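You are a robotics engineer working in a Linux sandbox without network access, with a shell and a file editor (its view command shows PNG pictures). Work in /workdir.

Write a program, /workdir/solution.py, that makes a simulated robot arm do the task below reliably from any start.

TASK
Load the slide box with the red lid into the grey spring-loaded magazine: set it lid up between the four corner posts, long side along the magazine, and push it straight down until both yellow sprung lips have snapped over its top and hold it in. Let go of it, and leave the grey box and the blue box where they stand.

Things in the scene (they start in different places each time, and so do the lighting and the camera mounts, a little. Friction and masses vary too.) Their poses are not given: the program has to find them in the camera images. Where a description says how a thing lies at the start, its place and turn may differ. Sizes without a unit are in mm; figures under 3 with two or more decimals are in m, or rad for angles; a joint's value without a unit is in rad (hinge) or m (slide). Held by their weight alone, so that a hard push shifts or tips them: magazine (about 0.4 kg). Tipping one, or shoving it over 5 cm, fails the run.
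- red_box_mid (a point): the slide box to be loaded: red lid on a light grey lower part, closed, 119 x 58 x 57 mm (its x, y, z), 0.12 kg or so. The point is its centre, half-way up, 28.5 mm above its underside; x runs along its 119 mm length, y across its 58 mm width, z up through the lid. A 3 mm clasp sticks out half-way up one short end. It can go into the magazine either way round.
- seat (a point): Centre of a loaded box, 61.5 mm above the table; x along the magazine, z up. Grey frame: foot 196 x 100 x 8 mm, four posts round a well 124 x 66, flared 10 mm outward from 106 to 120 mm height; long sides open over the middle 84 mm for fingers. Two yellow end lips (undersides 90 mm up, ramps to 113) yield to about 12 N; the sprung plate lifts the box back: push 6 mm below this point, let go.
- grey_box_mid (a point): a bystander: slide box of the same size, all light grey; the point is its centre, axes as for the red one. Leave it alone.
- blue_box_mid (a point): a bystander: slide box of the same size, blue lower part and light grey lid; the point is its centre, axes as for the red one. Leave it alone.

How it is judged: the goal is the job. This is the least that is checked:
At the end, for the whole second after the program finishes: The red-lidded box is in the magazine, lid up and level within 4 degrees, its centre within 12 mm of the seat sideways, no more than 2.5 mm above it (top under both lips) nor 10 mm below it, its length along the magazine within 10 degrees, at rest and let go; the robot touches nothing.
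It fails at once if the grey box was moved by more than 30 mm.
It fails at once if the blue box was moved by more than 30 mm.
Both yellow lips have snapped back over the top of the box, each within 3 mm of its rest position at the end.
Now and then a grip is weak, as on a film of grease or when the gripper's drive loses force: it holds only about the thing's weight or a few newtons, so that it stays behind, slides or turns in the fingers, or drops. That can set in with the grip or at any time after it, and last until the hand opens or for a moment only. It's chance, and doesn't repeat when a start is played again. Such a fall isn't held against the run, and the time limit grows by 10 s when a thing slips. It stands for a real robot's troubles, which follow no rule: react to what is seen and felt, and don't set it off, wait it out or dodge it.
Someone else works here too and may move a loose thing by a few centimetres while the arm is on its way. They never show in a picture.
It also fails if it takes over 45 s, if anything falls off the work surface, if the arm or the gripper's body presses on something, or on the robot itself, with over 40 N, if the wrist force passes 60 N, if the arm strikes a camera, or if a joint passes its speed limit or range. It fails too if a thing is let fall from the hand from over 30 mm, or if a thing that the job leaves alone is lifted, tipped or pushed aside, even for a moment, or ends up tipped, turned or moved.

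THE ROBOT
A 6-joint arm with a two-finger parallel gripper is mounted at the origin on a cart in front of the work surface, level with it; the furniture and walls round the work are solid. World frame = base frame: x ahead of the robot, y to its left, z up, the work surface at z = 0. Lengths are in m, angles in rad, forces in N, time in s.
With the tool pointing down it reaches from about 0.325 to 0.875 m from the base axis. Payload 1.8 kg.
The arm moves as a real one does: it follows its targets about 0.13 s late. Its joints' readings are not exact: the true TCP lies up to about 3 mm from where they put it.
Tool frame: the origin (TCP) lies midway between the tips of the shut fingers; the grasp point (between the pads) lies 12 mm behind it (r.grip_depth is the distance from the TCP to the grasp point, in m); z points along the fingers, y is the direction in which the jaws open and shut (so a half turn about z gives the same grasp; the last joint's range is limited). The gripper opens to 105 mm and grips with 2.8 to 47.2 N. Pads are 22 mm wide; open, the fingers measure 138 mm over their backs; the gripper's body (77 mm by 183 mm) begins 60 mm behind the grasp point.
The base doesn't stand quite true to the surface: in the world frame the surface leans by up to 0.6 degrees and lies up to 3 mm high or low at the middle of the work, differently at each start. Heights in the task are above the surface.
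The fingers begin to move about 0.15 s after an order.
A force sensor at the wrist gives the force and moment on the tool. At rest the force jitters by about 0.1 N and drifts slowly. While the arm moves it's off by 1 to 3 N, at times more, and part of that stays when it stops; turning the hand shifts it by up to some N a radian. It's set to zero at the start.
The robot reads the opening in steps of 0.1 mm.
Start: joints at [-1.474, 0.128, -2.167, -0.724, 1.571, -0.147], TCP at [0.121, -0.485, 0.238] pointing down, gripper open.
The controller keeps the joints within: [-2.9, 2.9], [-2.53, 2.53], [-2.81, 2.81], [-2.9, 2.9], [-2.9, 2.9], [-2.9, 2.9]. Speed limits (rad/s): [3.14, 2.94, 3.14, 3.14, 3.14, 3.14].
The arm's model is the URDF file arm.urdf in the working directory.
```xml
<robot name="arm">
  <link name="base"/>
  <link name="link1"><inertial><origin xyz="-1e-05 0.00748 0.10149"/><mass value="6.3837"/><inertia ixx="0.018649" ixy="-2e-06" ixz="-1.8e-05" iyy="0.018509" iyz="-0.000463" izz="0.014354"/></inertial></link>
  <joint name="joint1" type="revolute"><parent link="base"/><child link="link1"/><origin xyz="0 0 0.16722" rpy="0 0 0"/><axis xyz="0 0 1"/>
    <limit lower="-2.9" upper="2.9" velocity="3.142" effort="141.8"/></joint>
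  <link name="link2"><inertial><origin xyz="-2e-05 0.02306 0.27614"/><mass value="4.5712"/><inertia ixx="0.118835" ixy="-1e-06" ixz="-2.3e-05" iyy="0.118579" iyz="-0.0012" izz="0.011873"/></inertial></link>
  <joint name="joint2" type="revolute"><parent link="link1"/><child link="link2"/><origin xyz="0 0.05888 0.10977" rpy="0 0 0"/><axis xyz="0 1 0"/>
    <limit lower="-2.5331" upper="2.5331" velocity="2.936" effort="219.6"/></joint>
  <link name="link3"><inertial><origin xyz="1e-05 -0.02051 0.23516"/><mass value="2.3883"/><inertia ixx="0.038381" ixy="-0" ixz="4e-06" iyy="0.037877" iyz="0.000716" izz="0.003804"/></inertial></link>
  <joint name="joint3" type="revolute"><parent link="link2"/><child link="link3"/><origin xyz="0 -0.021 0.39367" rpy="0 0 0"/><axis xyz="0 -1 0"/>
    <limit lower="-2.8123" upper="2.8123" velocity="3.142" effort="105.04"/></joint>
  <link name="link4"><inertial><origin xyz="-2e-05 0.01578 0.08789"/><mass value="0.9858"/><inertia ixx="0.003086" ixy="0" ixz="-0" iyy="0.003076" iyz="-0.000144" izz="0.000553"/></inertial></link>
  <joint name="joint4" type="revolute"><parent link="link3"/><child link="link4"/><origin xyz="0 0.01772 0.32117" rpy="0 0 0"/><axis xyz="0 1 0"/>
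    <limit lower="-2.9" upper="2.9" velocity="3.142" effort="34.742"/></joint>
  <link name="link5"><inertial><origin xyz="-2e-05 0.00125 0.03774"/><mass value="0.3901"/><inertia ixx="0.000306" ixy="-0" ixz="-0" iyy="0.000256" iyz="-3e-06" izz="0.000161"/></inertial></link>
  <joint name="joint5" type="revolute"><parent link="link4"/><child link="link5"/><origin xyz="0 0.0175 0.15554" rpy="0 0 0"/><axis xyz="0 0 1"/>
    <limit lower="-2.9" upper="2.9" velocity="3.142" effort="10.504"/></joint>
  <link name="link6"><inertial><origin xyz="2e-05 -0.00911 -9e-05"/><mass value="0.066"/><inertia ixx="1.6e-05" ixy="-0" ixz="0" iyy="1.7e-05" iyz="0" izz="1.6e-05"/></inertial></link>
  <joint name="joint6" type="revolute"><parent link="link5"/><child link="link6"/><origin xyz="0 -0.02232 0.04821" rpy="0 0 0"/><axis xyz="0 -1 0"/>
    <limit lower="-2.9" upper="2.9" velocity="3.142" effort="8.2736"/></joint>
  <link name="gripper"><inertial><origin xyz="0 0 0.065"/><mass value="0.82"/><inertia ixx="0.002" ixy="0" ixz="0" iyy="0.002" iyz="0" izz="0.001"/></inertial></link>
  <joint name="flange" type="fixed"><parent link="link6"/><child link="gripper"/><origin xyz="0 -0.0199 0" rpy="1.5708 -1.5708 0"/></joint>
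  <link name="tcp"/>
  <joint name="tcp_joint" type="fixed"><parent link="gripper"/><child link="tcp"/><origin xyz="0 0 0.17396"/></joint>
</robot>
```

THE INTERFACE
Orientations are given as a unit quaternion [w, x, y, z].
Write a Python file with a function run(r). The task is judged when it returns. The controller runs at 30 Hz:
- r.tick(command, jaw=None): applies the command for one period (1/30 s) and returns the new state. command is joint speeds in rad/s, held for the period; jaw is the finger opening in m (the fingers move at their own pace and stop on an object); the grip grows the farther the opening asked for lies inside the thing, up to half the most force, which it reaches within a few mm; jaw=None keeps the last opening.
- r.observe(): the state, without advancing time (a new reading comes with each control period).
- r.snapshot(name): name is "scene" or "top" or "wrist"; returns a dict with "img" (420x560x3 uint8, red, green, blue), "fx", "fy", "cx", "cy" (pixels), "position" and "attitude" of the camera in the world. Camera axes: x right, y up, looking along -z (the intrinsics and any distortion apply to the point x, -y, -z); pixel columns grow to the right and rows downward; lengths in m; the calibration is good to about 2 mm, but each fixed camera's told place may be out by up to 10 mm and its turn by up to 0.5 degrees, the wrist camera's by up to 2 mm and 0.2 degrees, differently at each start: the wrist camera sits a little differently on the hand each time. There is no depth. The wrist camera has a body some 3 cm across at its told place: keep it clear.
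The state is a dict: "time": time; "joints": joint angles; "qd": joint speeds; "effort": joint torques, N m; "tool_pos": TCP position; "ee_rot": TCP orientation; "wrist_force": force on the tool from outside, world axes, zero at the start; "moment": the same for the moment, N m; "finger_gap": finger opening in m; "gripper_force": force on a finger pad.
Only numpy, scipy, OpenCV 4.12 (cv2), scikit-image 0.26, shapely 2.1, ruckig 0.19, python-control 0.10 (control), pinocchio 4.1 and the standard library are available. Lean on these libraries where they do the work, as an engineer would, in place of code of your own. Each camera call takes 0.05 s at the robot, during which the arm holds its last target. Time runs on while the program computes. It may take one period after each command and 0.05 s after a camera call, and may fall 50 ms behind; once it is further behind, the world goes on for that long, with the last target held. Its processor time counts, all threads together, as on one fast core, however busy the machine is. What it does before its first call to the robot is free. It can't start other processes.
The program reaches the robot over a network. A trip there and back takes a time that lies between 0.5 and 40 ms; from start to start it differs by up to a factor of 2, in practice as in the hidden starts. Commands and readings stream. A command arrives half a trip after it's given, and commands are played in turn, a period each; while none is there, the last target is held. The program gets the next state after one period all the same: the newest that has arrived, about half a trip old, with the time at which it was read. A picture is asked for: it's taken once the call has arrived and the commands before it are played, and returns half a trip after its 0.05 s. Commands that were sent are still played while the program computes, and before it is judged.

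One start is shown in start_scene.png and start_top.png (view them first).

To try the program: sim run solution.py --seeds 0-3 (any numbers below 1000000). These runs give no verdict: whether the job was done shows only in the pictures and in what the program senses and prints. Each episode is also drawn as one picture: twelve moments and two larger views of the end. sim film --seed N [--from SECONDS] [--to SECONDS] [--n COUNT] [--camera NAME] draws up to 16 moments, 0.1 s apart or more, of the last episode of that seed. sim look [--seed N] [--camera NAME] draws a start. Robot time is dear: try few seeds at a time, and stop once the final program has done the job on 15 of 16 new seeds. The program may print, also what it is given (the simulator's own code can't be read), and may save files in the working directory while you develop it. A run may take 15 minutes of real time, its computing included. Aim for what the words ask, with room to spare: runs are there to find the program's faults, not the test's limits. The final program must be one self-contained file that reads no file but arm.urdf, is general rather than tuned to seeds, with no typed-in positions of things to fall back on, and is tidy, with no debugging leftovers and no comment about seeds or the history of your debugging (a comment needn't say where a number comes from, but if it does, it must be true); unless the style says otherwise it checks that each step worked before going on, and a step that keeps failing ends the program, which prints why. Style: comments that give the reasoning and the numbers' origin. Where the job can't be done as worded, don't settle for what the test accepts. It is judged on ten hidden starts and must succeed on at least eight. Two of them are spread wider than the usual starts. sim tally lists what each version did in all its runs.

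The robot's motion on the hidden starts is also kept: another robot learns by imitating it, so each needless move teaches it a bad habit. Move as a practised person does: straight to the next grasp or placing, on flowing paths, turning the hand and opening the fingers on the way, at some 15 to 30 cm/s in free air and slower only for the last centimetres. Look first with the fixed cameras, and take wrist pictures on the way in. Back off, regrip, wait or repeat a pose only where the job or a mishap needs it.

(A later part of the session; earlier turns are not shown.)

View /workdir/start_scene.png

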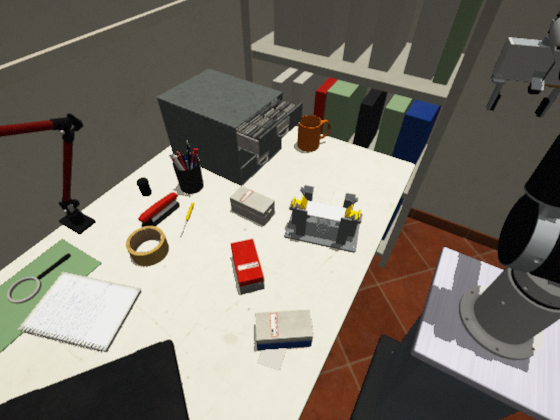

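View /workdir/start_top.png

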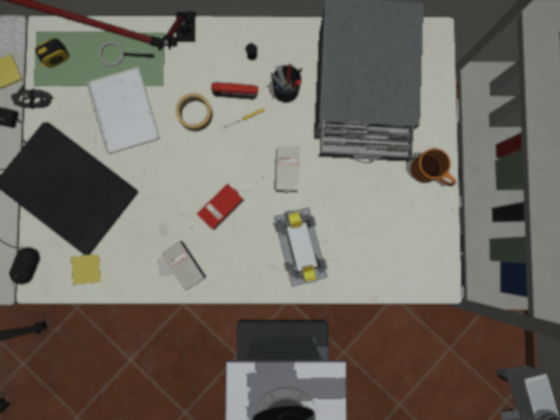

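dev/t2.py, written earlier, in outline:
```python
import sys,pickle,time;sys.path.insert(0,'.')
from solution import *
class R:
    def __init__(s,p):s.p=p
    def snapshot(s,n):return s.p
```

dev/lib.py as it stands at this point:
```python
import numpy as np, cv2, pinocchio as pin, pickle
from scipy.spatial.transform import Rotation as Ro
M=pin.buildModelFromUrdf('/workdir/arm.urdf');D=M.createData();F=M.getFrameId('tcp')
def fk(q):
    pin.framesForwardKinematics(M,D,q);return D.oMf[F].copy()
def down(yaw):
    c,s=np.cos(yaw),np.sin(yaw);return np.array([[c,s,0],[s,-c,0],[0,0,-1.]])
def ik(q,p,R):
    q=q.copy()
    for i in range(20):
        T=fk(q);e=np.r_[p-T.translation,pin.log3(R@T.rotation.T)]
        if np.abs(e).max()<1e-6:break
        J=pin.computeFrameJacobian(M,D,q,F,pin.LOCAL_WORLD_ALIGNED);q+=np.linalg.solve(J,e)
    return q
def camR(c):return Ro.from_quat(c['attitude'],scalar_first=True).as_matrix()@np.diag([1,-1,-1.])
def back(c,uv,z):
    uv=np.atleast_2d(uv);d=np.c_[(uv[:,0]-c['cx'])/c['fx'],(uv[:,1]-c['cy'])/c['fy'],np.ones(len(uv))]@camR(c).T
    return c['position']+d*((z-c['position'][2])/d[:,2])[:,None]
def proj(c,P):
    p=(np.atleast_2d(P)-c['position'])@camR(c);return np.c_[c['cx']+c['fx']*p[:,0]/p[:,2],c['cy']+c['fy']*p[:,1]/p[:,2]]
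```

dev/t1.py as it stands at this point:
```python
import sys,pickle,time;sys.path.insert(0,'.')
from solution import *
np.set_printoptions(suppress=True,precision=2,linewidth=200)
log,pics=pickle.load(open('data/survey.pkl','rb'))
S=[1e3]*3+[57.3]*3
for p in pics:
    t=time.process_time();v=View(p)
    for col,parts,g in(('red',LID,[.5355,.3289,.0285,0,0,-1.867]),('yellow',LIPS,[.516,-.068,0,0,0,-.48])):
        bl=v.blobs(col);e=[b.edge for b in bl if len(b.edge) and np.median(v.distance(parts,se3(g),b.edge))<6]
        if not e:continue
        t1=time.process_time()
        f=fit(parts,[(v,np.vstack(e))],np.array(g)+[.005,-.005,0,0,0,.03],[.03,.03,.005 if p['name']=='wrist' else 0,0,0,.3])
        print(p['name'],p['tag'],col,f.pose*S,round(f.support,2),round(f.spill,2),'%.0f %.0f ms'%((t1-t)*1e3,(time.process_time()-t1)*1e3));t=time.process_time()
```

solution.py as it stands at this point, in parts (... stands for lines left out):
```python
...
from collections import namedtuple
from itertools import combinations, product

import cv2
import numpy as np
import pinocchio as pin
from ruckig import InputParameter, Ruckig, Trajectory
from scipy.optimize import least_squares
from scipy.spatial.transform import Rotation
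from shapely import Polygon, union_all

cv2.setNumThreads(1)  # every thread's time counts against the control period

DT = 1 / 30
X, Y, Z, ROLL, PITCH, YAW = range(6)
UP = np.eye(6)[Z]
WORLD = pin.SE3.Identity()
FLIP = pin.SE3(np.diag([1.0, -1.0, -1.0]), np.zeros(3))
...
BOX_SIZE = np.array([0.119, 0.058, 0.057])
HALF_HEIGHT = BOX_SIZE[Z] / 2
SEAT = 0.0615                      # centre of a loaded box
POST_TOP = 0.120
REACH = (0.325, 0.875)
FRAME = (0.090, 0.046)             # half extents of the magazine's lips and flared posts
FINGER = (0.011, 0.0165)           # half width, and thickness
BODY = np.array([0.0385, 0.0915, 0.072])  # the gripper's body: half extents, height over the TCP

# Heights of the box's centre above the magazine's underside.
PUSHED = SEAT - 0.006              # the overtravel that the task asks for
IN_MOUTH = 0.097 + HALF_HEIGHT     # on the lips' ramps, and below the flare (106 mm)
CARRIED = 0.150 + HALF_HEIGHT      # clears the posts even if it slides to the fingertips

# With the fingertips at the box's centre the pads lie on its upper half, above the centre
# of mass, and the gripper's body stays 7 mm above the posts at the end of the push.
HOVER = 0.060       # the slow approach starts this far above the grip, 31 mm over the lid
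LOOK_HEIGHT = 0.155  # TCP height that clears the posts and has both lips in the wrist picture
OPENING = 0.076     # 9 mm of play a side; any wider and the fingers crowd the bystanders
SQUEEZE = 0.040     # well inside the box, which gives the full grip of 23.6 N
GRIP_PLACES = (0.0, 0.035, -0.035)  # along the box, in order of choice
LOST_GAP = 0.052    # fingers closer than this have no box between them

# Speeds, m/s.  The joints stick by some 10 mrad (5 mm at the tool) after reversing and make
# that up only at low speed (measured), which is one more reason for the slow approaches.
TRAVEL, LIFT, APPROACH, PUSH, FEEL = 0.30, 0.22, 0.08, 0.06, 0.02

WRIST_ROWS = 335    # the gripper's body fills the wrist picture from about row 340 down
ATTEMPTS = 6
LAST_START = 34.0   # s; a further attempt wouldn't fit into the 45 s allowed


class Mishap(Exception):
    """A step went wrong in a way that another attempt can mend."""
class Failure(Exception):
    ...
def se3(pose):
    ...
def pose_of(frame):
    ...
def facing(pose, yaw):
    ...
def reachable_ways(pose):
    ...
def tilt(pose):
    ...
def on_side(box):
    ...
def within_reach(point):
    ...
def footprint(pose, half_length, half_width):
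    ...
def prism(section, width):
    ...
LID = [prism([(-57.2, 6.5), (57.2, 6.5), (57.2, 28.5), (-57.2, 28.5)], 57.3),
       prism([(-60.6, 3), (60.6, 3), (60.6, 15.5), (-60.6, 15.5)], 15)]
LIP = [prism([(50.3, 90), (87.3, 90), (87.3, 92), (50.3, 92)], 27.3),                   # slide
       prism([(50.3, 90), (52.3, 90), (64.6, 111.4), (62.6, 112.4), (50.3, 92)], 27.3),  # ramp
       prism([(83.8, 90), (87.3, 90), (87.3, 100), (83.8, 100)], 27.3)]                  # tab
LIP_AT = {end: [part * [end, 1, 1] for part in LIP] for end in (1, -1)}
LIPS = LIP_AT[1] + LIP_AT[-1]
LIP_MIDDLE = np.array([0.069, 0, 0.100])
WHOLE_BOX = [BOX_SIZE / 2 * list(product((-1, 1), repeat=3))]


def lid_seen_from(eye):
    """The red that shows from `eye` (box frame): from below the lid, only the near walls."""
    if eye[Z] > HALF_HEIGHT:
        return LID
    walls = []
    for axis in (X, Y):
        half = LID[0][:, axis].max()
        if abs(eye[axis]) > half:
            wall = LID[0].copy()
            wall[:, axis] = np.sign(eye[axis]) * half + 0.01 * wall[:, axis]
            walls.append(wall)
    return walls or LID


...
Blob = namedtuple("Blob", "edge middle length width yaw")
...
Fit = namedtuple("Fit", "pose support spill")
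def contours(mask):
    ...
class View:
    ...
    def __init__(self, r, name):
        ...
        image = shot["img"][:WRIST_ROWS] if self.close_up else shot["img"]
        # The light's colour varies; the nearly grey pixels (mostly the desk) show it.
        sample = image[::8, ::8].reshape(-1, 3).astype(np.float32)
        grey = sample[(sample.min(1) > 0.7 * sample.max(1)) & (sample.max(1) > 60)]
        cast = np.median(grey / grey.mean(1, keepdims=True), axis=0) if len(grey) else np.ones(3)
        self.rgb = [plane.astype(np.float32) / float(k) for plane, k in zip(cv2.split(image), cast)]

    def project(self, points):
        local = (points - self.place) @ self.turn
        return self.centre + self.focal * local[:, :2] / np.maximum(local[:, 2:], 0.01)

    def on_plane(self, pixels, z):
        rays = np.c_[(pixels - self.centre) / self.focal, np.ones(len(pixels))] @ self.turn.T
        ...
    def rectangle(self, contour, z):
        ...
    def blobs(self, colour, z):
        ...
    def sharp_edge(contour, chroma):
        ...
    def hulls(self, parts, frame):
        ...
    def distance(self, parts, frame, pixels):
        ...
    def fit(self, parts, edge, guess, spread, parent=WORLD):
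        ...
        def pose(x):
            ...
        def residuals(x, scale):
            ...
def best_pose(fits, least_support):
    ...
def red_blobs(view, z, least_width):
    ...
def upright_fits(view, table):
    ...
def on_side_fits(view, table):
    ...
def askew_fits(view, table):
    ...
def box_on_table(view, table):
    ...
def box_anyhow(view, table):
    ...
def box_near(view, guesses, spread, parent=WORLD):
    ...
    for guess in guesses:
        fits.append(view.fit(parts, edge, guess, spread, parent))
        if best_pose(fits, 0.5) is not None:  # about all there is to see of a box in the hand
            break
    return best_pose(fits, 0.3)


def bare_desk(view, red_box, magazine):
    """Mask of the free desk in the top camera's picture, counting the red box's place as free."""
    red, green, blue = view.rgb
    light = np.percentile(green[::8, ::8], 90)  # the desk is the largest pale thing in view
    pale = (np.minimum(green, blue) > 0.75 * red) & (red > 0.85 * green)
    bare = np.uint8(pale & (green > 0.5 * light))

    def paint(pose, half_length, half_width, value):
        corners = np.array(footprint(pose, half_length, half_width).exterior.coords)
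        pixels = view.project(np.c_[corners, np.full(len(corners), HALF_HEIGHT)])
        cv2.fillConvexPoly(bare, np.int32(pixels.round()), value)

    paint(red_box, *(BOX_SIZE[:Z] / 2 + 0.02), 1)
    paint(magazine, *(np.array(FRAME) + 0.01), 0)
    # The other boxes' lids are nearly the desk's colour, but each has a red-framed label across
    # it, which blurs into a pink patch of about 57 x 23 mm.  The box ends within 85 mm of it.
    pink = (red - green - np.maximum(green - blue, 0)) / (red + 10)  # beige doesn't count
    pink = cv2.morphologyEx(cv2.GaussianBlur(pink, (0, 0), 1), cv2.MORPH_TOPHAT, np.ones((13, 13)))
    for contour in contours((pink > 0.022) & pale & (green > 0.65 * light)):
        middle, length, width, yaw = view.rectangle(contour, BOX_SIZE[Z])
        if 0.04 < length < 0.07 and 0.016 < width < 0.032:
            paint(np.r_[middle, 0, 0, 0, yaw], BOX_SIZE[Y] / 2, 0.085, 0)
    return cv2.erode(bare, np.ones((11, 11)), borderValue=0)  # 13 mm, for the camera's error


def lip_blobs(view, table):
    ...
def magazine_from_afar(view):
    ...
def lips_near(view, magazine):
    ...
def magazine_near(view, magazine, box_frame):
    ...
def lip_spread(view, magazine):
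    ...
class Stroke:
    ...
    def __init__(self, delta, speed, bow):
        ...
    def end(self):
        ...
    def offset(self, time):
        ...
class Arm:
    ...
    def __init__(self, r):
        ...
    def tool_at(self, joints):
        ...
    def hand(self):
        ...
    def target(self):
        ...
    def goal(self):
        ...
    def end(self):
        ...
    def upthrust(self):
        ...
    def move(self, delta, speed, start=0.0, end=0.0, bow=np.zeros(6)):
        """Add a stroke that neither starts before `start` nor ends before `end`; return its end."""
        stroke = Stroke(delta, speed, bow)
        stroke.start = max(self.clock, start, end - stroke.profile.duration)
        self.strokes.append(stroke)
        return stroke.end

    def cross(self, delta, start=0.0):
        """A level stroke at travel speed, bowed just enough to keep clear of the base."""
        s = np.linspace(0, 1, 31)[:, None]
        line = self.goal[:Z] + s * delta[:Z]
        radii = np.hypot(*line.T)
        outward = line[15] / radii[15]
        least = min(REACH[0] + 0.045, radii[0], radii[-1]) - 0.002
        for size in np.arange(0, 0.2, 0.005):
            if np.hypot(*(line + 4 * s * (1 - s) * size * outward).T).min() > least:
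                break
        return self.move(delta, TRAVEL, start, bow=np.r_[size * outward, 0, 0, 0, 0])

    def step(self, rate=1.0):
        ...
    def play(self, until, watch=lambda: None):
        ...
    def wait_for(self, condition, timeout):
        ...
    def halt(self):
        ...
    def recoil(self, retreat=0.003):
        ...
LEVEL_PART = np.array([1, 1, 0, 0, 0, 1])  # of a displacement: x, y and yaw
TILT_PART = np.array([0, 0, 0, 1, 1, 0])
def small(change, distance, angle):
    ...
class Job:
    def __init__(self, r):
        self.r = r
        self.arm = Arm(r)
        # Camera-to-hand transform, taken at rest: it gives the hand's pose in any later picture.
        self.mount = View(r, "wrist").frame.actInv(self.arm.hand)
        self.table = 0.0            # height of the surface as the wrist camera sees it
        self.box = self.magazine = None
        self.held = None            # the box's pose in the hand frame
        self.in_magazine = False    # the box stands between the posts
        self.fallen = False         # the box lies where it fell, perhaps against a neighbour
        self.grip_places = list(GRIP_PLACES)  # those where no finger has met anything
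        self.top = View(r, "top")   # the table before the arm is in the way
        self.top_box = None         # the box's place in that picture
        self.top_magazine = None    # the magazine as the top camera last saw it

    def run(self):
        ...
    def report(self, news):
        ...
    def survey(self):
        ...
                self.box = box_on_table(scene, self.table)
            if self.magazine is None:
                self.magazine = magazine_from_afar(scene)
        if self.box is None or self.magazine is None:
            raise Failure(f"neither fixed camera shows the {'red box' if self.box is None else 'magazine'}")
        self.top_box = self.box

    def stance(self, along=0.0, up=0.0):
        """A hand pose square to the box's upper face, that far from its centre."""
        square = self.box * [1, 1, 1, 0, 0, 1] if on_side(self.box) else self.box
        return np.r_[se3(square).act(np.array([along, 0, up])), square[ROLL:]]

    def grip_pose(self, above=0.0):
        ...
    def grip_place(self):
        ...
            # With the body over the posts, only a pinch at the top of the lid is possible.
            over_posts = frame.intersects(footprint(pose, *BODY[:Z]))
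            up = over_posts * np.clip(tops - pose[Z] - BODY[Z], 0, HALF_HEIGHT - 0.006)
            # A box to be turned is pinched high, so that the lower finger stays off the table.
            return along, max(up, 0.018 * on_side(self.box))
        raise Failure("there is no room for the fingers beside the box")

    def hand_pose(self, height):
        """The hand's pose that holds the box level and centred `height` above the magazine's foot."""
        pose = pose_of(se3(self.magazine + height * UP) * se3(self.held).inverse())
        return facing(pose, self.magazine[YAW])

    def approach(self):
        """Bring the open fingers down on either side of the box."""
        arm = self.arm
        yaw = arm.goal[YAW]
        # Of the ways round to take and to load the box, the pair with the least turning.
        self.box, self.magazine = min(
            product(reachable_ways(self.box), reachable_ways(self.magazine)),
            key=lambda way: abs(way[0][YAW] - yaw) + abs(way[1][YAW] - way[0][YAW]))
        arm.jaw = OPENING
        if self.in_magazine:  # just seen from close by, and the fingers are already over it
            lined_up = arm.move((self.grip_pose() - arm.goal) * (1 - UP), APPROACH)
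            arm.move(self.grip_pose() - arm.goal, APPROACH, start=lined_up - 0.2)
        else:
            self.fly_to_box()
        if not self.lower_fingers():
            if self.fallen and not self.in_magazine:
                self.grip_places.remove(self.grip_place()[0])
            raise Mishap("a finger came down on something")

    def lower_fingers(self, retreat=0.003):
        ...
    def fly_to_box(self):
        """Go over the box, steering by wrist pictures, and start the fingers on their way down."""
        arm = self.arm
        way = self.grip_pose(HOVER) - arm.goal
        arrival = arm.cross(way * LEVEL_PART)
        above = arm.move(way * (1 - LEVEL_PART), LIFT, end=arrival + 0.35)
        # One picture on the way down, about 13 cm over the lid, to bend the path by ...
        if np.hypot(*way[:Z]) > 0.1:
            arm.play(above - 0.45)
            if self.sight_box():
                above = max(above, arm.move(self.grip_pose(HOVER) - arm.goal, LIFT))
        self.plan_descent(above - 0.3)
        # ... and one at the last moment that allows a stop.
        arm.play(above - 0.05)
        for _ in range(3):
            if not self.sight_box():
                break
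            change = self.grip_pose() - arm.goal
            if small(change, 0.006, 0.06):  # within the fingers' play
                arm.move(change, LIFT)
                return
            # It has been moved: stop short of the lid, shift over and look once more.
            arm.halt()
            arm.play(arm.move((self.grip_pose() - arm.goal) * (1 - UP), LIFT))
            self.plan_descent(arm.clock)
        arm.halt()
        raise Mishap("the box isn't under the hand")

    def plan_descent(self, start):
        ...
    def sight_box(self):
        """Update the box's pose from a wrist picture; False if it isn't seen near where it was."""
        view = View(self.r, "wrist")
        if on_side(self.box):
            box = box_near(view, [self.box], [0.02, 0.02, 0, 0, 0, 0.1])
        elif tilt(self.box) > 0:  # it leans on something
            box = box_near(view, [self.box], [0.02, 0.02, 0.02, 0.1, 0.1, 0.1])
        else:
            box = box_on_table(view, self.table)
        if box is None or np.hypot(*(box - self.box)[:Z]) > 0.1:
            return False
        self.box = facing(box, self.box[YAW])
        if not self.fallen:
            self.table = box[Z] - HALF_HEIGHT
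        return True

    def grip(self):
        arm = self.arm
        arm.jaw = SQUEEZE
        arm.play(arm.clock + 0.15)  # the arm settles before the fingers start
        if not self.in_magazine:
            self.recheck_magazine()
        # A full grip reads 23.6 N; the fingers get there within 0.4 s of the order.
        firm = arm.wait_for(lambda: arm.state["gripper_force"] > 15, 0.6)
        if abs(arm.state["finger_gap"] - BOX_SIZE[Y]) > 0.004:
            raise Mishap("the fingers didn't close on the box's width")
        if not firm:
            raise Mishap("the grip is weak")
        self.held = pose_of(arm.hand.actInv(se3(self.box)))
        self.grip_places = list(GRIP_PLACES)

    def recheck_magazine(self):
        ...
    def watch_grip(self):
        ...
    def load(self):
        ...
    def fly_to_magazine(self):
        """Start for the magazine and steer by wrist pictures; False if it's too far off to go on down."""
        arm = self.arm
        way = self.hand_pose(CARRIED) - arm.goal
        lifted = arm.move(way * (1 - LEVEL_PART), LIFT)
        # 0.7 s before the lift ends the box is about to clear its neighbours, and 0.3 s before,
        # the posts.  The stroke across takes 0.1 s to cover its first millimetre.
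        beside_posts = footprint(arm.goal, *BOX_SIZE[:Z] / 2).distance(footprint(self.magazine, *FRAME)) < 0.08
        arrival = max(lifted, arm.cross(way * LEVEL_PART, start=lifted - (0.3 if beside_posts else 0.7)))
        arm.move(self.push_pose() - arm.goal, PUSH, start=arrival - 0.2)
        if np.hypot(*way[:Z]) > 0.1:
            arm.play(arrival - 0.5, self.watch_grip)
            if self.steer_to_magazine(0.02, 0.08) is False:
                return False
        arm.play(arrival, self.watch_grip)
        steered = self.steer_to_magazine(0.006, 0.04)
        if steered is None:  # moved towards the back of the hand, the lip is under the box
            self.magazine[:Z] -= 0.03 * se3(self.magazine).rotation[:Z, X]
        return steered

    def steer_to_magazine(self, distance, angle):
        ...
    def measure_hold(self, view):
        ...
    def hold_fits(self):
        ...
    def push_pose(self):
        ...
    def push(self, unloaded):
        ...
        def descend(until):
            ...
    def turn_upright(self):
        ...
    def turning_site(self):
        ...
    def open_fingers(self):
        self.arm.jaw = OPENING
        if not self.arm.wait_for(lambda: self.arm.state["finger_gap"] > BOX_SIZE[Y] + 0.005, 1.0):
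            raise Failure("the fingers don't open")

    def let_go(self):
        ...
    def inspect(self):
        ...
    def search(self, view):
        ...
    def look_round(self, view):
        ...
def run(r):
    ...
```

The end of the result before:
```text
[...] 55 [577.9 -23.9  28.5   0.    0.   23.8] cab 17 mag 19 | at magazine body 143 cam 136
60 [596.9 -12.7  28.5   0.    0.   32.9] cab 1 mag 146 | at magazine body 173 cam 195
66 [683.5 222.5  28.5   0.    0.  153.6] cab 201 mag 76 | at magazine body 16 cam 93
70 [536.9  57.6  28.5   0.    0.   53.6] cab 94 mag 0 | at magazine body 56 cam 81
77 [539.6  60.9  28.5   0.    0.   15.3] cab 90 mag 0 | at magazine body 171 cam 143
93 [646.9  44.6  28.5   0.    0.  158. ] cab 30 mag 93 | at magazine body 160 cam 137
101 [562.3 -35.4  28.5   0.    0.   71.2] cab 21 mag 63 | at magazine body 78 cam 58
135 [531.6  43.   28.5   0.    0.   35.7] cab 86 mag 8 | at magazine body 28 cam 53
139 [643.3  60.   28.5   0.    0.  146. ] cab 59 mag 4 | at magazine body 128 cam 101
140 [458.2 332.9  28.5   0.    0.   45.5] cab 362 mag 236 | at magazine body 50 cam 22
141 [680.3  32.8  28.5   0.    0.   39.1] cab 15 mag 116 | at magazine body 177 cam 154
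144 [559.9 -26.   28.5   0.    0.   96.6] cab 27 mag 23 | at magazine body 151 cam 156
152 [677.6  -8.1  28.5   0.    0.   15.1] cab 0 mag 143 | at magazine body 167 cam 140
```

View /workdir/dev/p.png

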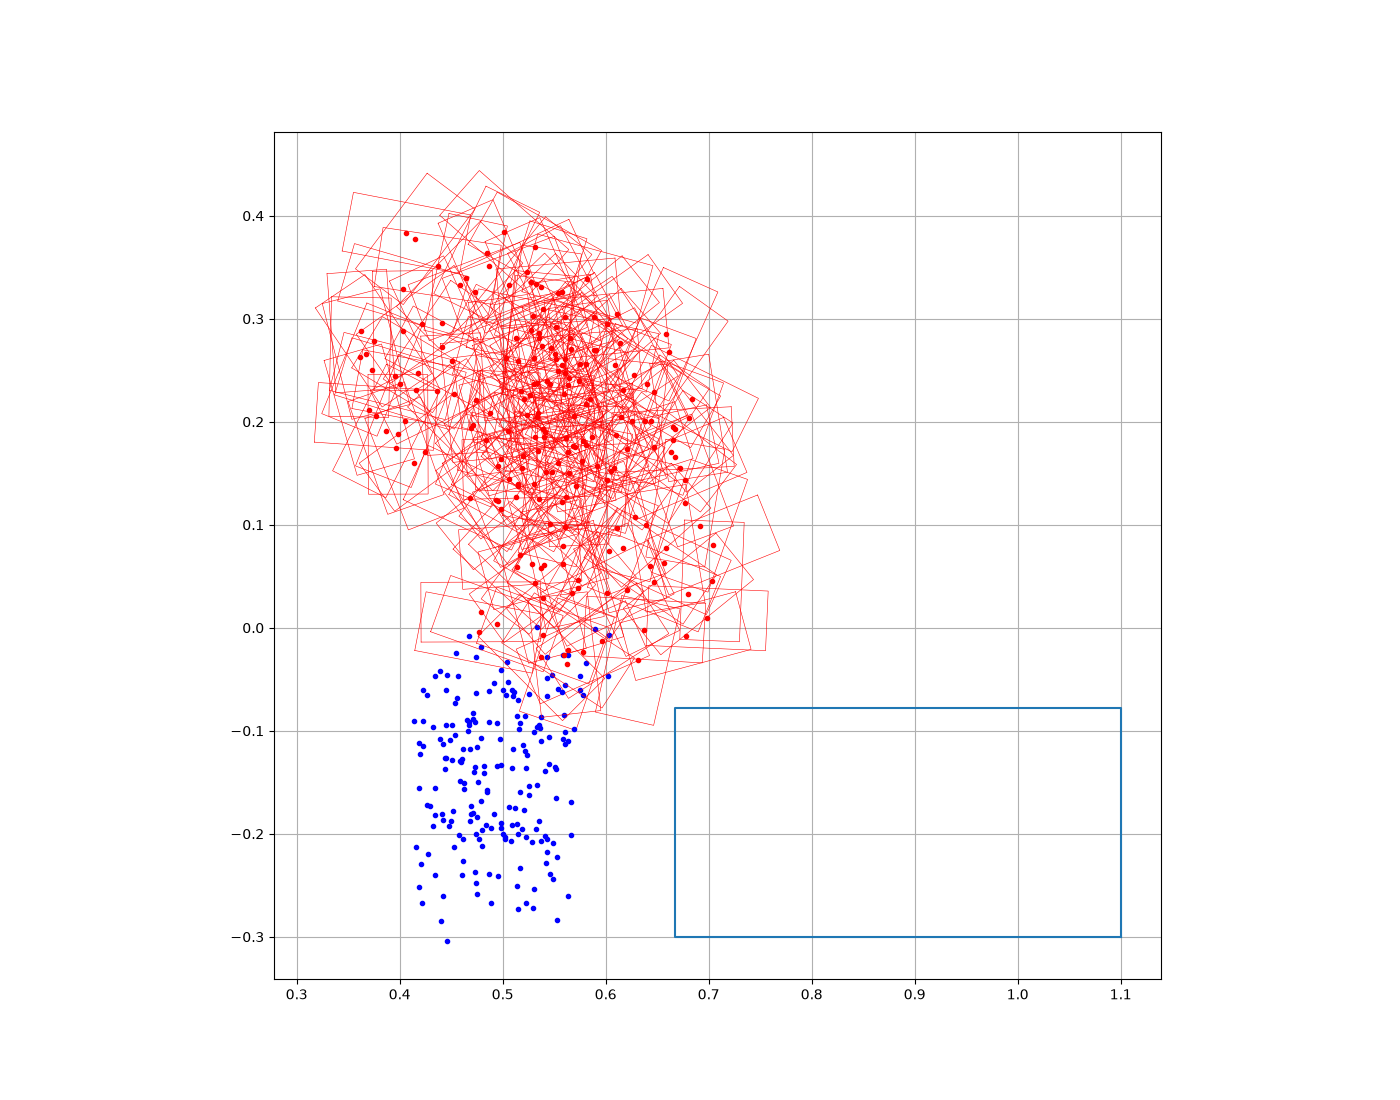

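```bash
cd /workdir; cat > dev/t6.py <<'E'
from t2 import *
import shapely
log,pics=pickle.load(open('data/s0.pkl','rb'));ref=pics[1]
def furniture(v):
    red,green,blue=v.rgb
    light=np.percentile(green[::8,::8],90)
    g=green/light
    dark=np.uint8((g<0.62)&(red<1.1*green))
    black=cv2.dilate(cv2.morphologyEx(np.uint8(g<0.36),cv2.MORPH_OPEN,np.ones((25,25))),np.ones((31,31)))
    m=cv2.morphologyEx(dark&(1-black),cv2.MORPH_CLOSE,np.ones((13,13)))
    m=cv2.morphologyEx(m,cv2.MORPH_OPEN,np.ones((61,61)))
    return m,g
ims=[];st=[]
for i in range(200):
    im=cv2.imread(f'data/look_top_{i}.png');v=V(dict(ref,img=im[:,:,::-1].copy()));m,g=furniture(v)
    st.append([np.median(g[30:90,345:400]),np.median(g[170:200,40:90]),np.percentile(g[130:140,335:400],80)])
    cv2.drawContours(im,cv2.findContours(m,cv2.RETR_EXTERNAL,cv2.CHAIN_APPROX_NONE)[0],-1,(0,255,0),1);ims.append(im[60:310,60:470])
print(np.percentile(st,[0,5,50,95,100],axis=0).round(2).tolist())
idx=[2,6,11,13,14,15,17,20,21,23,25,30,34,35,36,44,45,50,60,152]+list(range(100,120))
cv2.imwrite('dev/m.png',np.vstack([np.hstack([ims[k] for k in idx[i*5:i*5+5]]) for i in range(8)]))
E
python dev/t6.py
```

View /workdir/dev/m.png

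```text
[[0.47, 0.17, 0.58], [0.47, 0.18, 0.6], [0.5, 0.19, 0.68], [0.54, 0.25, 0.78], [0.6, 0.27, 0.88]]
```

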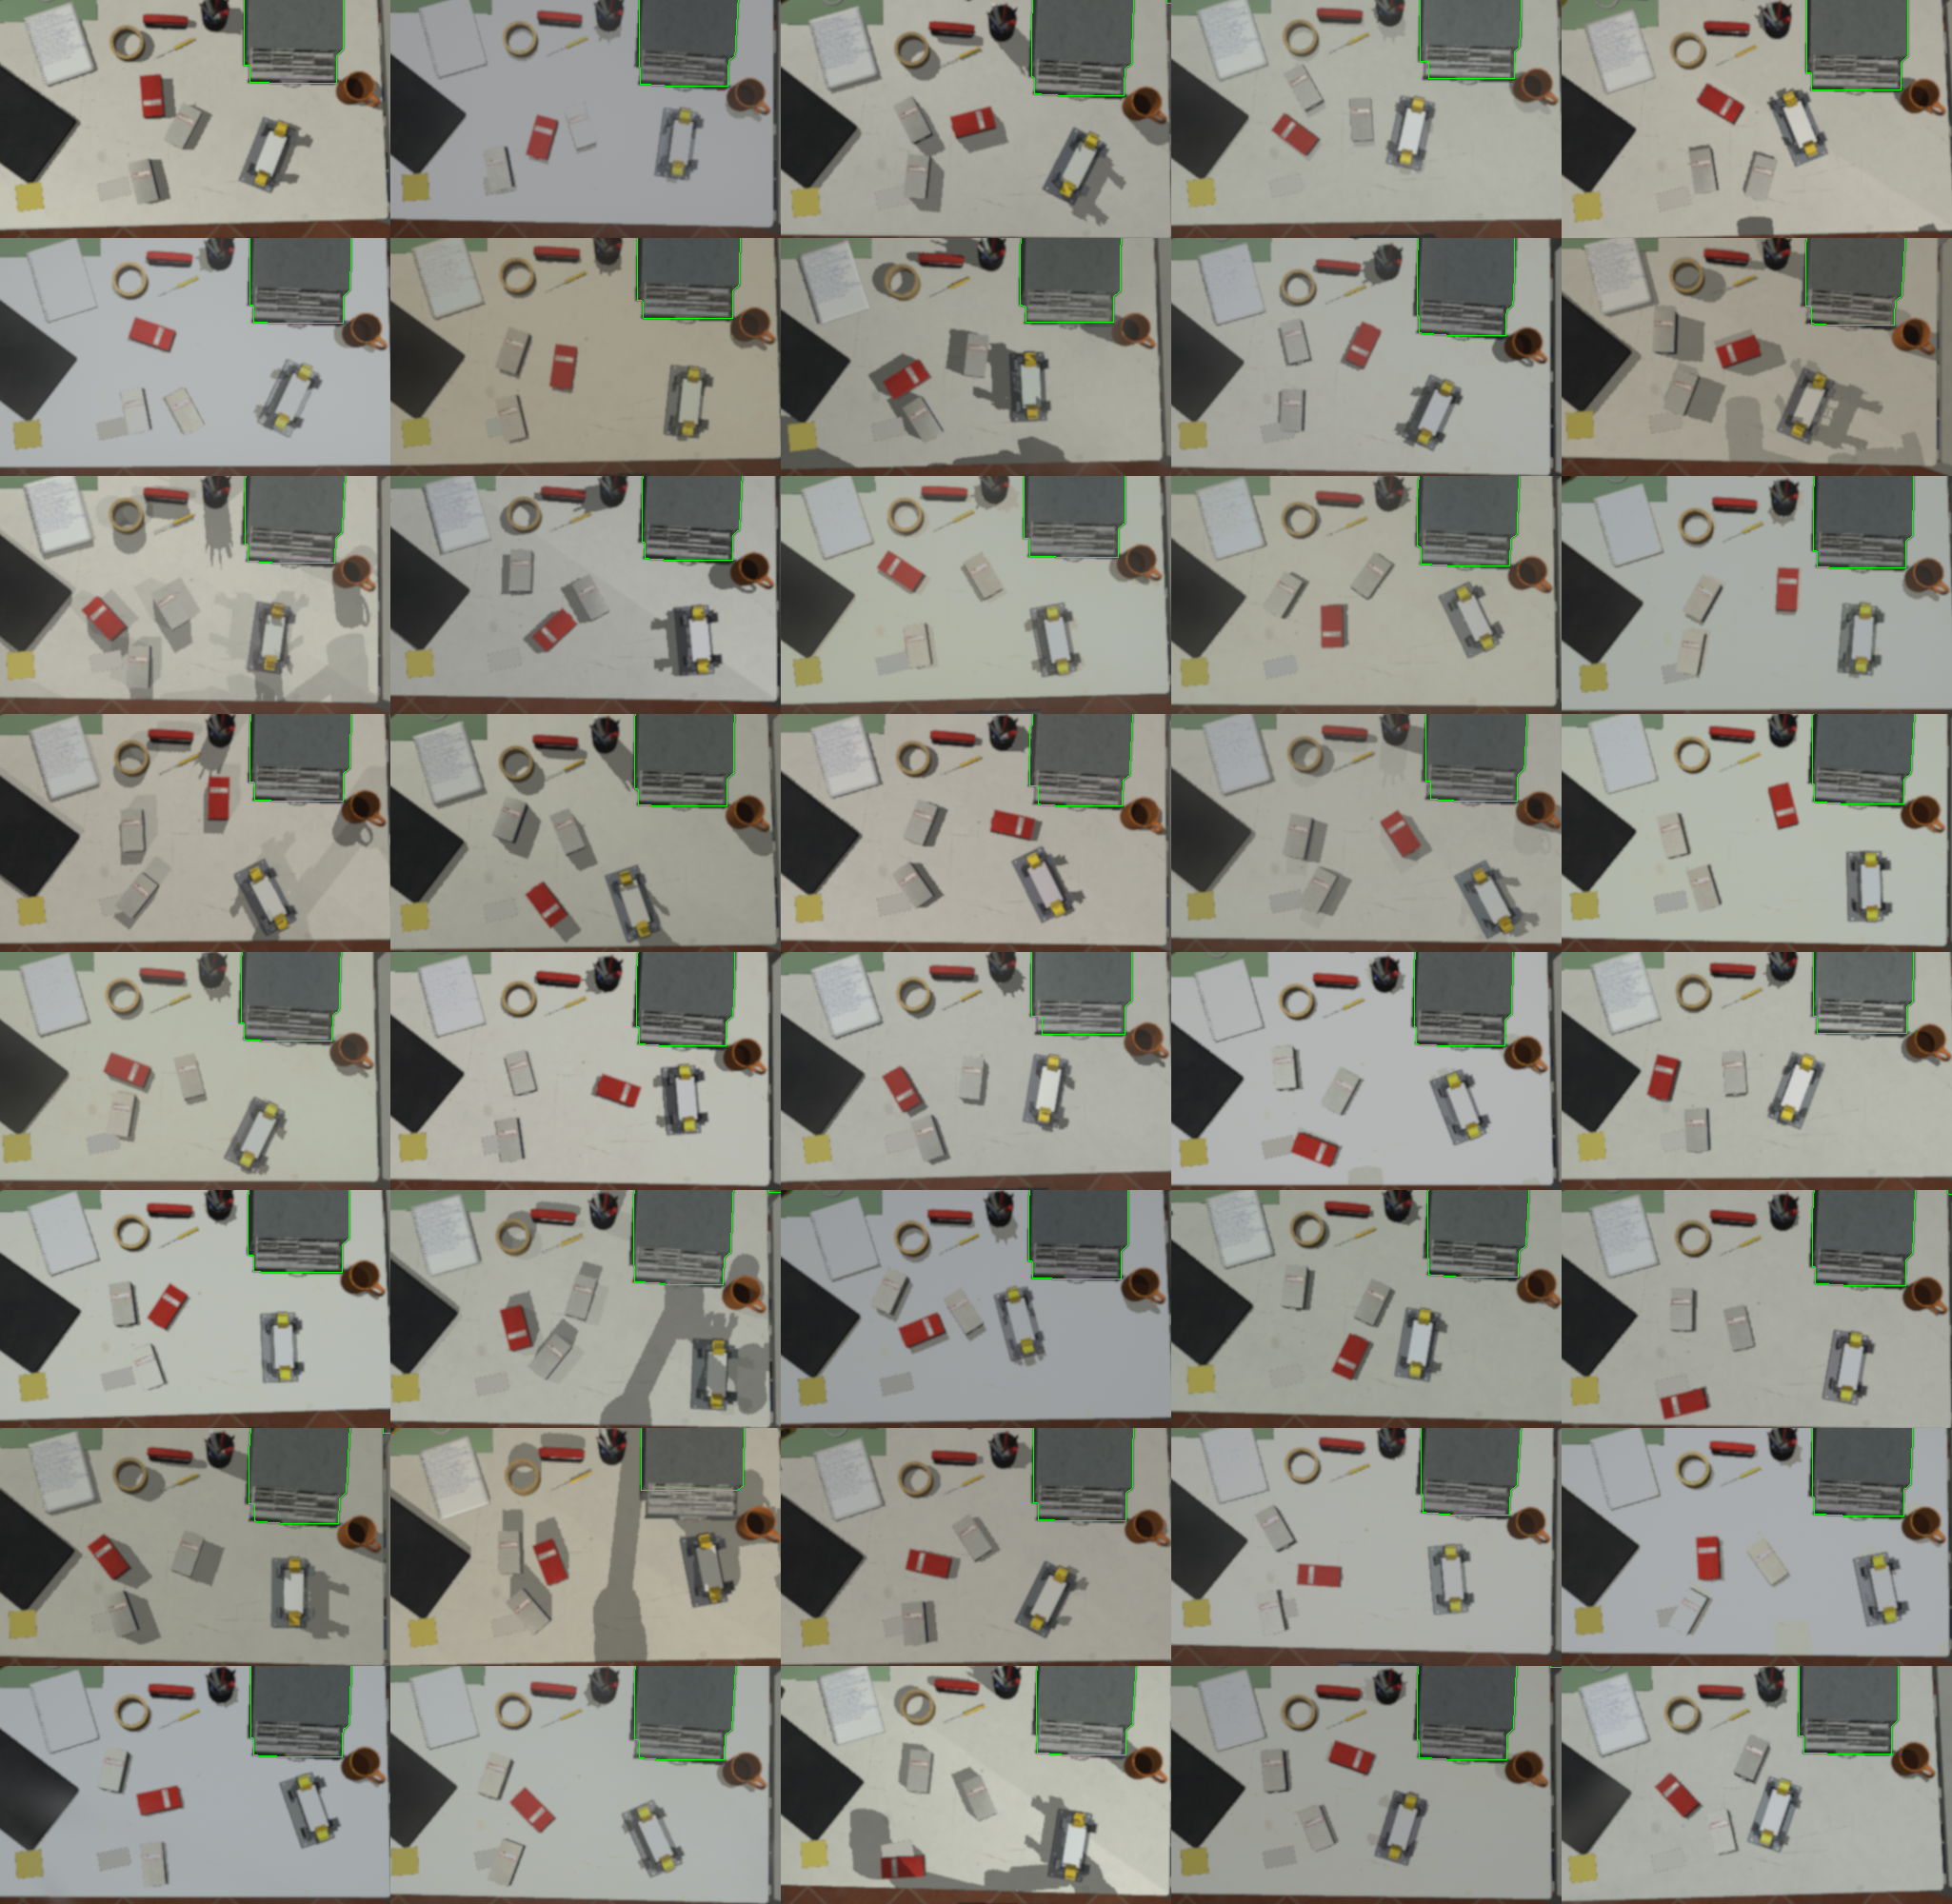

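```bash
cd /workdir; cp solution.py dev/v3.py; python -c "
import pickle,sys,numpy as np
sys.path.insert(0,'dev');from lib import *
log,pics=pickle.load(open('data/survey.pkl','rb'))
top,sc=pics[:2]
def tri(a,b):
    A=[];bb=[]
    for c,uv in((top,a),(sc,b)):
        d=back(c,uv,0)[0]-c['position'];d/=np.linalg.norm(d);P=np.eye(3)-np.outer(d,d);A.append(P);bb.append(P@c['position'])
    return np.linalg.lstsq(np.vstack(A),np.concatenate(bb))[0]
print(tri([330,151],[240,139]),tri([330,117],[216,129]),tri([432,122],[259,88]))"
python - <<'E'
s=open('solution.py').read()
def rep(a,b):
    global s
    assert s.count(a)==1,a
    s=s.replace(a,b)
def between(a,b,new):
    global s
    i=s.index(a);j=s.index(b,i);s=s[:i]+new+s[j:]
rep("from shapely import Polygon, union_all","from shapely import MultiPoint, Polygon, union_all")
rep('''GRIP_PLACES = (0.0, 0.035, -0.035)  # along the box, in order of choice
''','')
rep("IN_MOUTH = 0.097","IN_MOUTH = 0.099")
rep('''WRIST_ROWS = ''','''CABINET_TOP = 0.21  # of the drawer cabinet at the back, triangulated from the fixed cameras
WRIST_ROWS = ''')
rep('''def lid_seen_from(eye):''','''def effort(grip):
    """Rank of a grip.  One that is off centre, shallow or pitched means gripping again later."""
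    regrip = abs(grip[X]) > 0.011 or grip[Z] > 0.011 or grip[PITCH] != 0
    return 10 * regrip + np.abs(grip) @ [100, 0, 100, 10, 4, 0]


# Poses of the hand relative to the box's centre, the plain one first.  The others are for a
# box so near something tall that the gripper's body must be kept away from it.
GRIPS = sorted(np.array(list(product((0, 0.009, -0.009, 0.02, -0.02, 0.03, -0.03), [0], (0, 0.008, 0.018, 0.022),
                                     (0, 0.15, -0.15, 0.3, -0.3), (0, 0.3, -0.3, 0.55, -0.55), [0]))), key=effort)


def opening_for(grip):
    """Rolled fingers that come straight down need more room to pass the lid's edge."""
    return OPENING + BOX_SIZE[Z] * abs(grip[ROLL])


def lid_seen_from(eye):''')
rep('''def bare_desk(view''','''def furniture(view):
    """The ground covered by the cabinet and the like, from the top camera.

    It is a mid grey, about half as bright as the desk.  Shadows are as dark, but narrower than
    the 15 cm asked for here; the laptop is as wide, but black (under 0.3), and flat.
    """
    red, green, _ = view.rgb
    shade = green / view.desk_light()

    def morph(mask, how, size):
        return cv2.morphologyEx(np.uint8(mask), how, np.ones((size, size)))

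    black = morph(morph(shade < 0.36, cv2.MORPH_OPEN, 25), cv2.MORPH_DILATE, 31)
    grey = morph((shade < 0.66) & (red < 1.1 * green) & (black == 0), cv2.MORPH_CLOSE, 13)  # fills the drawer
    return union_all([Polygon(view.on_plane(contour, CABINET_TOP - 0.02)[:, :Z]).buffer(0).simplify(0.002)
                      for contour in contours(morph(grey, cv2.MORPH_OPEN, 61))])


def bare_desk(view''')
rep('''    light = np.percentile(green[::8, ::8], 90)  # the desk is the largest pale thing in view
''','''    light = view.desk_light()
''')
rep('''    def project(self, points):''','''    def desk_light(self):
        """Brightness of the desk, the largest pale thing in view."""
        return np.percentile(self.rgb[1][::8, ::8], 90)

    def project(self, points):''')
between('    def cross(self','    def step(','''    def cross(self, delta, start=0.0, clear=lambda pose: True):
        """A stroke at travel speed, bowed no more than is needed to keep off the base and `clear`."""
        s = np.linspace(0, 1, 21)[:, None]
        line = self.goal + s * delta
        radii = np.hypot(line[:, X], line[:, Y])
        least = min(REACH[0] + 0.045, radii[0], radii[-1]) - 0.002
        left = np.r_[-delta[Y], delta[X], 0, 0, 0, 0] / (np.hypot(delta[X], delta[Y]) + 1e-9)
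        bows = [size * left for size in sorted(np.linspace(-0.2, 0.2, 41), key=abs)]
        paths = [(bow, line + 4 * s * (1 - s) * bow) for bow in bows]
        paths = [(bow, path) for bow, path in paths if np.hypot(path[:, X], path[:, Y]).min() > least]
        for bow, path in paths:
            if all(clear(pose) for pose in path):
                return self.move(delta, TRAVEL, start, bow=bow)
        raise Failure("there is no free way past the furniture")

''')
rep('''        self.grip_places = list(GRIP_PLACES)  # those where no finger has met anything
''','''        self.chosen = GRIPS[0]      # the grip being made
        self.blocked = []           # places along the box where a finger has met something
''')
rep('''        self.grip_places = list(GRIP_PLACES)
''','''        # Closing, the pads square the box up sideways.
        self.held[ROLL] = np.pi / 2 * round(self.held[ROLL] / (np.pi / 2))
        self.blocked = []
''')
rep('''        self.top_box = None ''','''        self.furniture = furniture(self.top)
        self.top_box = None ''')
between('    def stance(','    def hand_pose(','''    def grip_pose(self, above=0.0, grip=None):
        """The hand's pose for the chosen grip, or that far above it."""
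        grip = self.chosen if grip is None else grip
        square = self.box * [1, 1, 1, 0, 0, 1] if on_side(self.box) else self.box
        return facing(pose_of(se3(square) * se3(grip + above * UP)), self.box[YAW])

    def clearance(self, grip):
        """How far fingers, body and camera stay from the furniture and the magazine in that grip."""
        fingers = np.array(list(product((-1, 1), (-1, 1), [0]))) * [FINGER[0], opening_for(grip) / 2 + FINGER[1], 0]
        body = np.array(list(product((-1, 1), np.linspace(-1, 1, 11), (1, 2)))) * BODY
        camera = self.mount.inverse().translation + 0.015 * np.array(list(product((-1, 1), repeat=3)))
        hand = se3(self.grip_pose(grip=grip))
        points = np.vstack([fingers, body, camera]) @ hand.rotation.T + hand.translation
        if points[len(fingers):, Z].min() < self.table + BOX_SIZE[Z] + 0.008:
            return 0.0  # the body could come down on a bystander
        gaps = [np.inf]
        for ground, top in ((self.furniture, CABINET_TOP + 0.01), (footprint(self.magazine, *FRAME), POST_TOP + 0.002)):
            low = points[points[:, Z] < self.table + top, :Z]
            if len(low) and not ground.is_empty:
                gaps.append(MultiPoint(low).convex_hull.distance(ground))
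        return min(gaps)

    def choose_grip(self):
        """The plainest grip that has room.  The top camera places things to about 12 mm."""
        grips = [grip for grip in GRIPS if all(abs(grip[X] - along) > 0.025 for along in self.blocked)]
        if on_side(self.box):  # pinched high, so that the lower finger stays off the table as it turns
            grips = [grip for grip in grips if grip[Z] > 0.015 and tilt(grip) == 0]
        for margin in (0.018, 0.004):
            for grip in grips:
                if self.clearance(grip) > margin:
                    self.chosen, self.arm.jaw = grip, opening_for(grip)
                    return
        raise Failure("there is no room for the hand at the box")

''')
rep('''        arm.jaw = OPENING
        if self.in_magazine:  # just seen from close by, and the fingers are already over it
''','''        if self.in_magazine:  # just seen from close by, and the open fingers are already over it
            self.chosen = GRIPS[0]
''')
rep('''        else:
            self.fly_to_box()''','''        else:
            self.choose_grip()
            self.fly_to_box()''')
rep("self.grip_places.remove(self.grip_place()[0])","self.blocked.append(self.chosen[X])")
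rep('''        arrival = arm.cross(way * LEVEL_PART)
        above = arm.move(way * (1 - LEVEL_PART), LIFT, end=arrival + 0.35)''','''        arrival = arm.cross(way * (1 - UP))
        above = arm.move(way * UP, LIFT, end=arrival + 0.35)''')
rep('''        self.box = facing(box, self.box[YAW])
        if not self.fallen:
            self.table = box[Z] - HALF_HEIGHT
''','''        box = facing(box, self.box[YAW])
        moved, self.box = not small(box - self.box, 0.016, 0.1), box  # beyond the top camera's error
        if not self.fallen:
            self.table = box[Z] - HALF_HEIGHT
        if moved:
            self.choose_grip()
''')
between('''        way = self.hand_pose(CARRIED) - arm.goal''','''        arm.move(self.push_pose() - arm.goal, PUSH, start''','''        way = self.hand_pose(CARRIED) - arm.goal
        if 0 < way[Z] < 0.015:  # stopped on the way down, but still well above the posts
            way[Z] = 0
        lifted = arm.move(way * UP, LIFT)

        def ground(hand):
            return footprint(pose_of(se3(hand) * se3(self.held)), *BOX_SIZE[:Z] / 2)

        # The box travels lower than the cabinet's top, so it must go round the corner.
        room = min(0.02, *(ground(end).distance(self.furniture) - 0.005 for end in (arm.goal, arm.goal + way)))
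        # 0.7 s before the lift ends the box is about to clear its neighbours; 0.3 s before, it
        # clears the posts, and the gripper's body the cabinet.
        hemmed_in = ground(arm.goal).distance(self.furniture | footprint(self.magazine, *FRAME)) < 0.1
        arrival = max(lifted, arm.cross(way * (1 - UP), lifted - (0.3 if hemmed_in else 0.7),
                                        lambda hand: not ground(hand).distance(self.furniture) < room))
''')
rep("self.steer_to_magazine(0.02, 0.08)","self.steer_to_magazine(0.025, 0.08)")
rep("steered = self.steer_to_magazine(0.006, 0.04)","steered = self.steer_to_magazine(0.014, 0.06)  # what can be made up before the flares")
open('solution.py','w').write(s)
E
cat > dev/t7.py <<'E'
from t2 import *
import shapely
log,pics=pickle.load(open('data/s0.pkl','rb'));ref=pics[1]
g0=cv2.cvtColor(ref['img'],cv2.COLOR_RGB2GRAY);sift=cv2.SIFT_create(contrastThreshold=.01);k0,d0=sift.detectAndCompute(g0,None)
class RR:
    def __init__(s,im):s.im=im
    def observe(s):return pics[0]['state']
    def snapshot(s,n):return pics[0] if n=='wrist' else dict(ref,img=s.im)
fr=[]
for i in range(200):
    im=cv2.imread(f'data/look_top_{i}.png')[:,:,::-1].copy();k,d=sift.detectAndCompute(cv2.cvtColor(im,cv2.COLOR_RGB2GRAY),None)
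    m=[a for a,b in cv2.BFMatcher().knnMatch(d,d0,2) if a.distance<.75*b.distance]
    A,_=cv2.estimateAffine2D(np.float32([k[a.queryIdx].pt for a in m]),np.float32([k0[a.trainIdx].pt for a in m]))
    t=time.process_time();j=Job(RR(cv2.warpAffine(im,A,(560,420),borderMode=cv2.BORDER_REPLICATE)));j.survey();t0=time.process_time()-t
    w=j.furniture&shapely.box(.3,-.33,.8,.5);bd=np.round(w.bounds,3)
    if not(.65<bd[0]<.69 and -.085<bd[3]<-.045):print(i,'furniture',bd)
    yaw=j.arm.goal[YAW]
    j.box,j.magazine=min(product(reachable_ways(j.box),reachable_ways(j.magazine)),key=lambda way: abs(way[0][YAW] - yaw) + abs(way[1][YAW] - way[0][YAW]))
    t=time.process_time()
    try:j.choose_grip()
    except Failure as f:print(i,f);continue
    t=time.process_time()-t
    j.arm.cross((j.grip_pose()-j.arm.goal)*(1-UP));b0=np.linalg.norm(j.arm.strokes[-1].bow)
    j.arm.origin,j.arm.strokes=j.grip_pose(),[];j.held=pose_of(se3(j.arm.origin).actInv(se3(j.box)));j.held[ROLL]=0
    class Stop(Exception):pass
    def stop(*a):raise Stop
    j.arm.play=stop;t2=time.process_time()
    try:j.fly_to_magazine()
    except Stop:pass
    except Failure as f:print(i,f);continue
    b=np.linalg.norm(j.arm.strokes[1].bow)
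    if j.chosen.any() or b>1e-6 or i<2:print(i,j.box*S,j.chosen*S,'clear %.0f bows %.2f %.2f  times %.0f %.0f %.0f'%(j.clearance(j.chosen)*1e3,b0,b,t0*1e3,t*1e3,(time.process_time()-t2)*1e3))
E
OMP_NUM_THREADS=1 python dev/t7.py
```

```text
[ 0.67630337 -0.07928302  0.20674181] [ 0.75062139 -0.08068127  0.21639108] [ 0.73995903 -0.31421025  0.21389008]
0 [ 545.9  331.    28.5    0.     0.  -107.4] [0. 0. 0. 0. 0. 0.] clear 289 bows 0.04 0.00  times 33 1 2
1 [445.9 351.3  28.5   0.    0.   -8.6] [0. 0. 0. 0. 0. 0.] clear 303 bows 0.09 0.00  times 29 1 2
3 [712.2  45.5  28.5   0.    0.  -92.3] [0. 0. 0. 0. 0. 0.] clear 35 bows 0.00 0.03  times 28 1 3
36 [646.6  -1.8  28.5   0.    0.   -3.4] [  0.    0.    0.    0.  -17.2   0. ] clear 19 bows 0.00 0.03  times 44 12 4
44 [707.5   9.2  28.5   0.    0.   -2.6] [ -9.    0.    8.  -17.2 -17.2   0. ] clear 20 bows 0.00 0.00  times 43 114 3
50 [ 640.1  -31.8   28.5    0.     0.  -102.8] [  0.    0.    0.    0.  -31.5   0. ] clear 19 bows 0.00 0.00  times 40 17 3
60 [ 605.9  -12.7   28.5    0.     0.  -147.1] [ 0.   0.   0.  17.2  0.   0. ] clear 27 bows 0.00 0.00  times 42 7 3
70 [ 545.9   57.6   28.5    0.     0.  -126.4] [ 0.   0.   0.  17.2  0.   0. ] clear 31 bows 0.00 0.00  times 34 4 2
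77 [548.6  60.9  28.5   0.    0.   15.3] [  0.    0.    0.  -17.2   0.    0. ] clear 36 bows 0.00 0.00  times 38 7 3
111 furniture [ 0.7 -0.3  0.8 -0.1]
135 [ 540.6   43.    28.5    0.     0.  -144.4] [0.  0.  0.  8.6 0.  0. ] clear 19 bows 0.00 0.00  times 41 3 3
139 [652.3  60.   28.5   0.    0.  -34. ] [  0.    0.    0.  -17.2   0.    0. ] clear 37 bows 0.00 0.00  times 39 7 3
141 [689.3  32.8  28.5   0.    0.   39.1] [ 0.   0.   0.  -8.6  0.   0. ] clear 22 bows 0.00 0.00  times 45 3 3
151 furniture [ 0.7 -0.3  0.8 -0.1]
152 [686.6  -8.1  28.5   0.    0.   15.1] [  0.    0.    8.  -17.2  17.2   0. ] clear 5 bows 0.00 0.05  times 48 300 6
```

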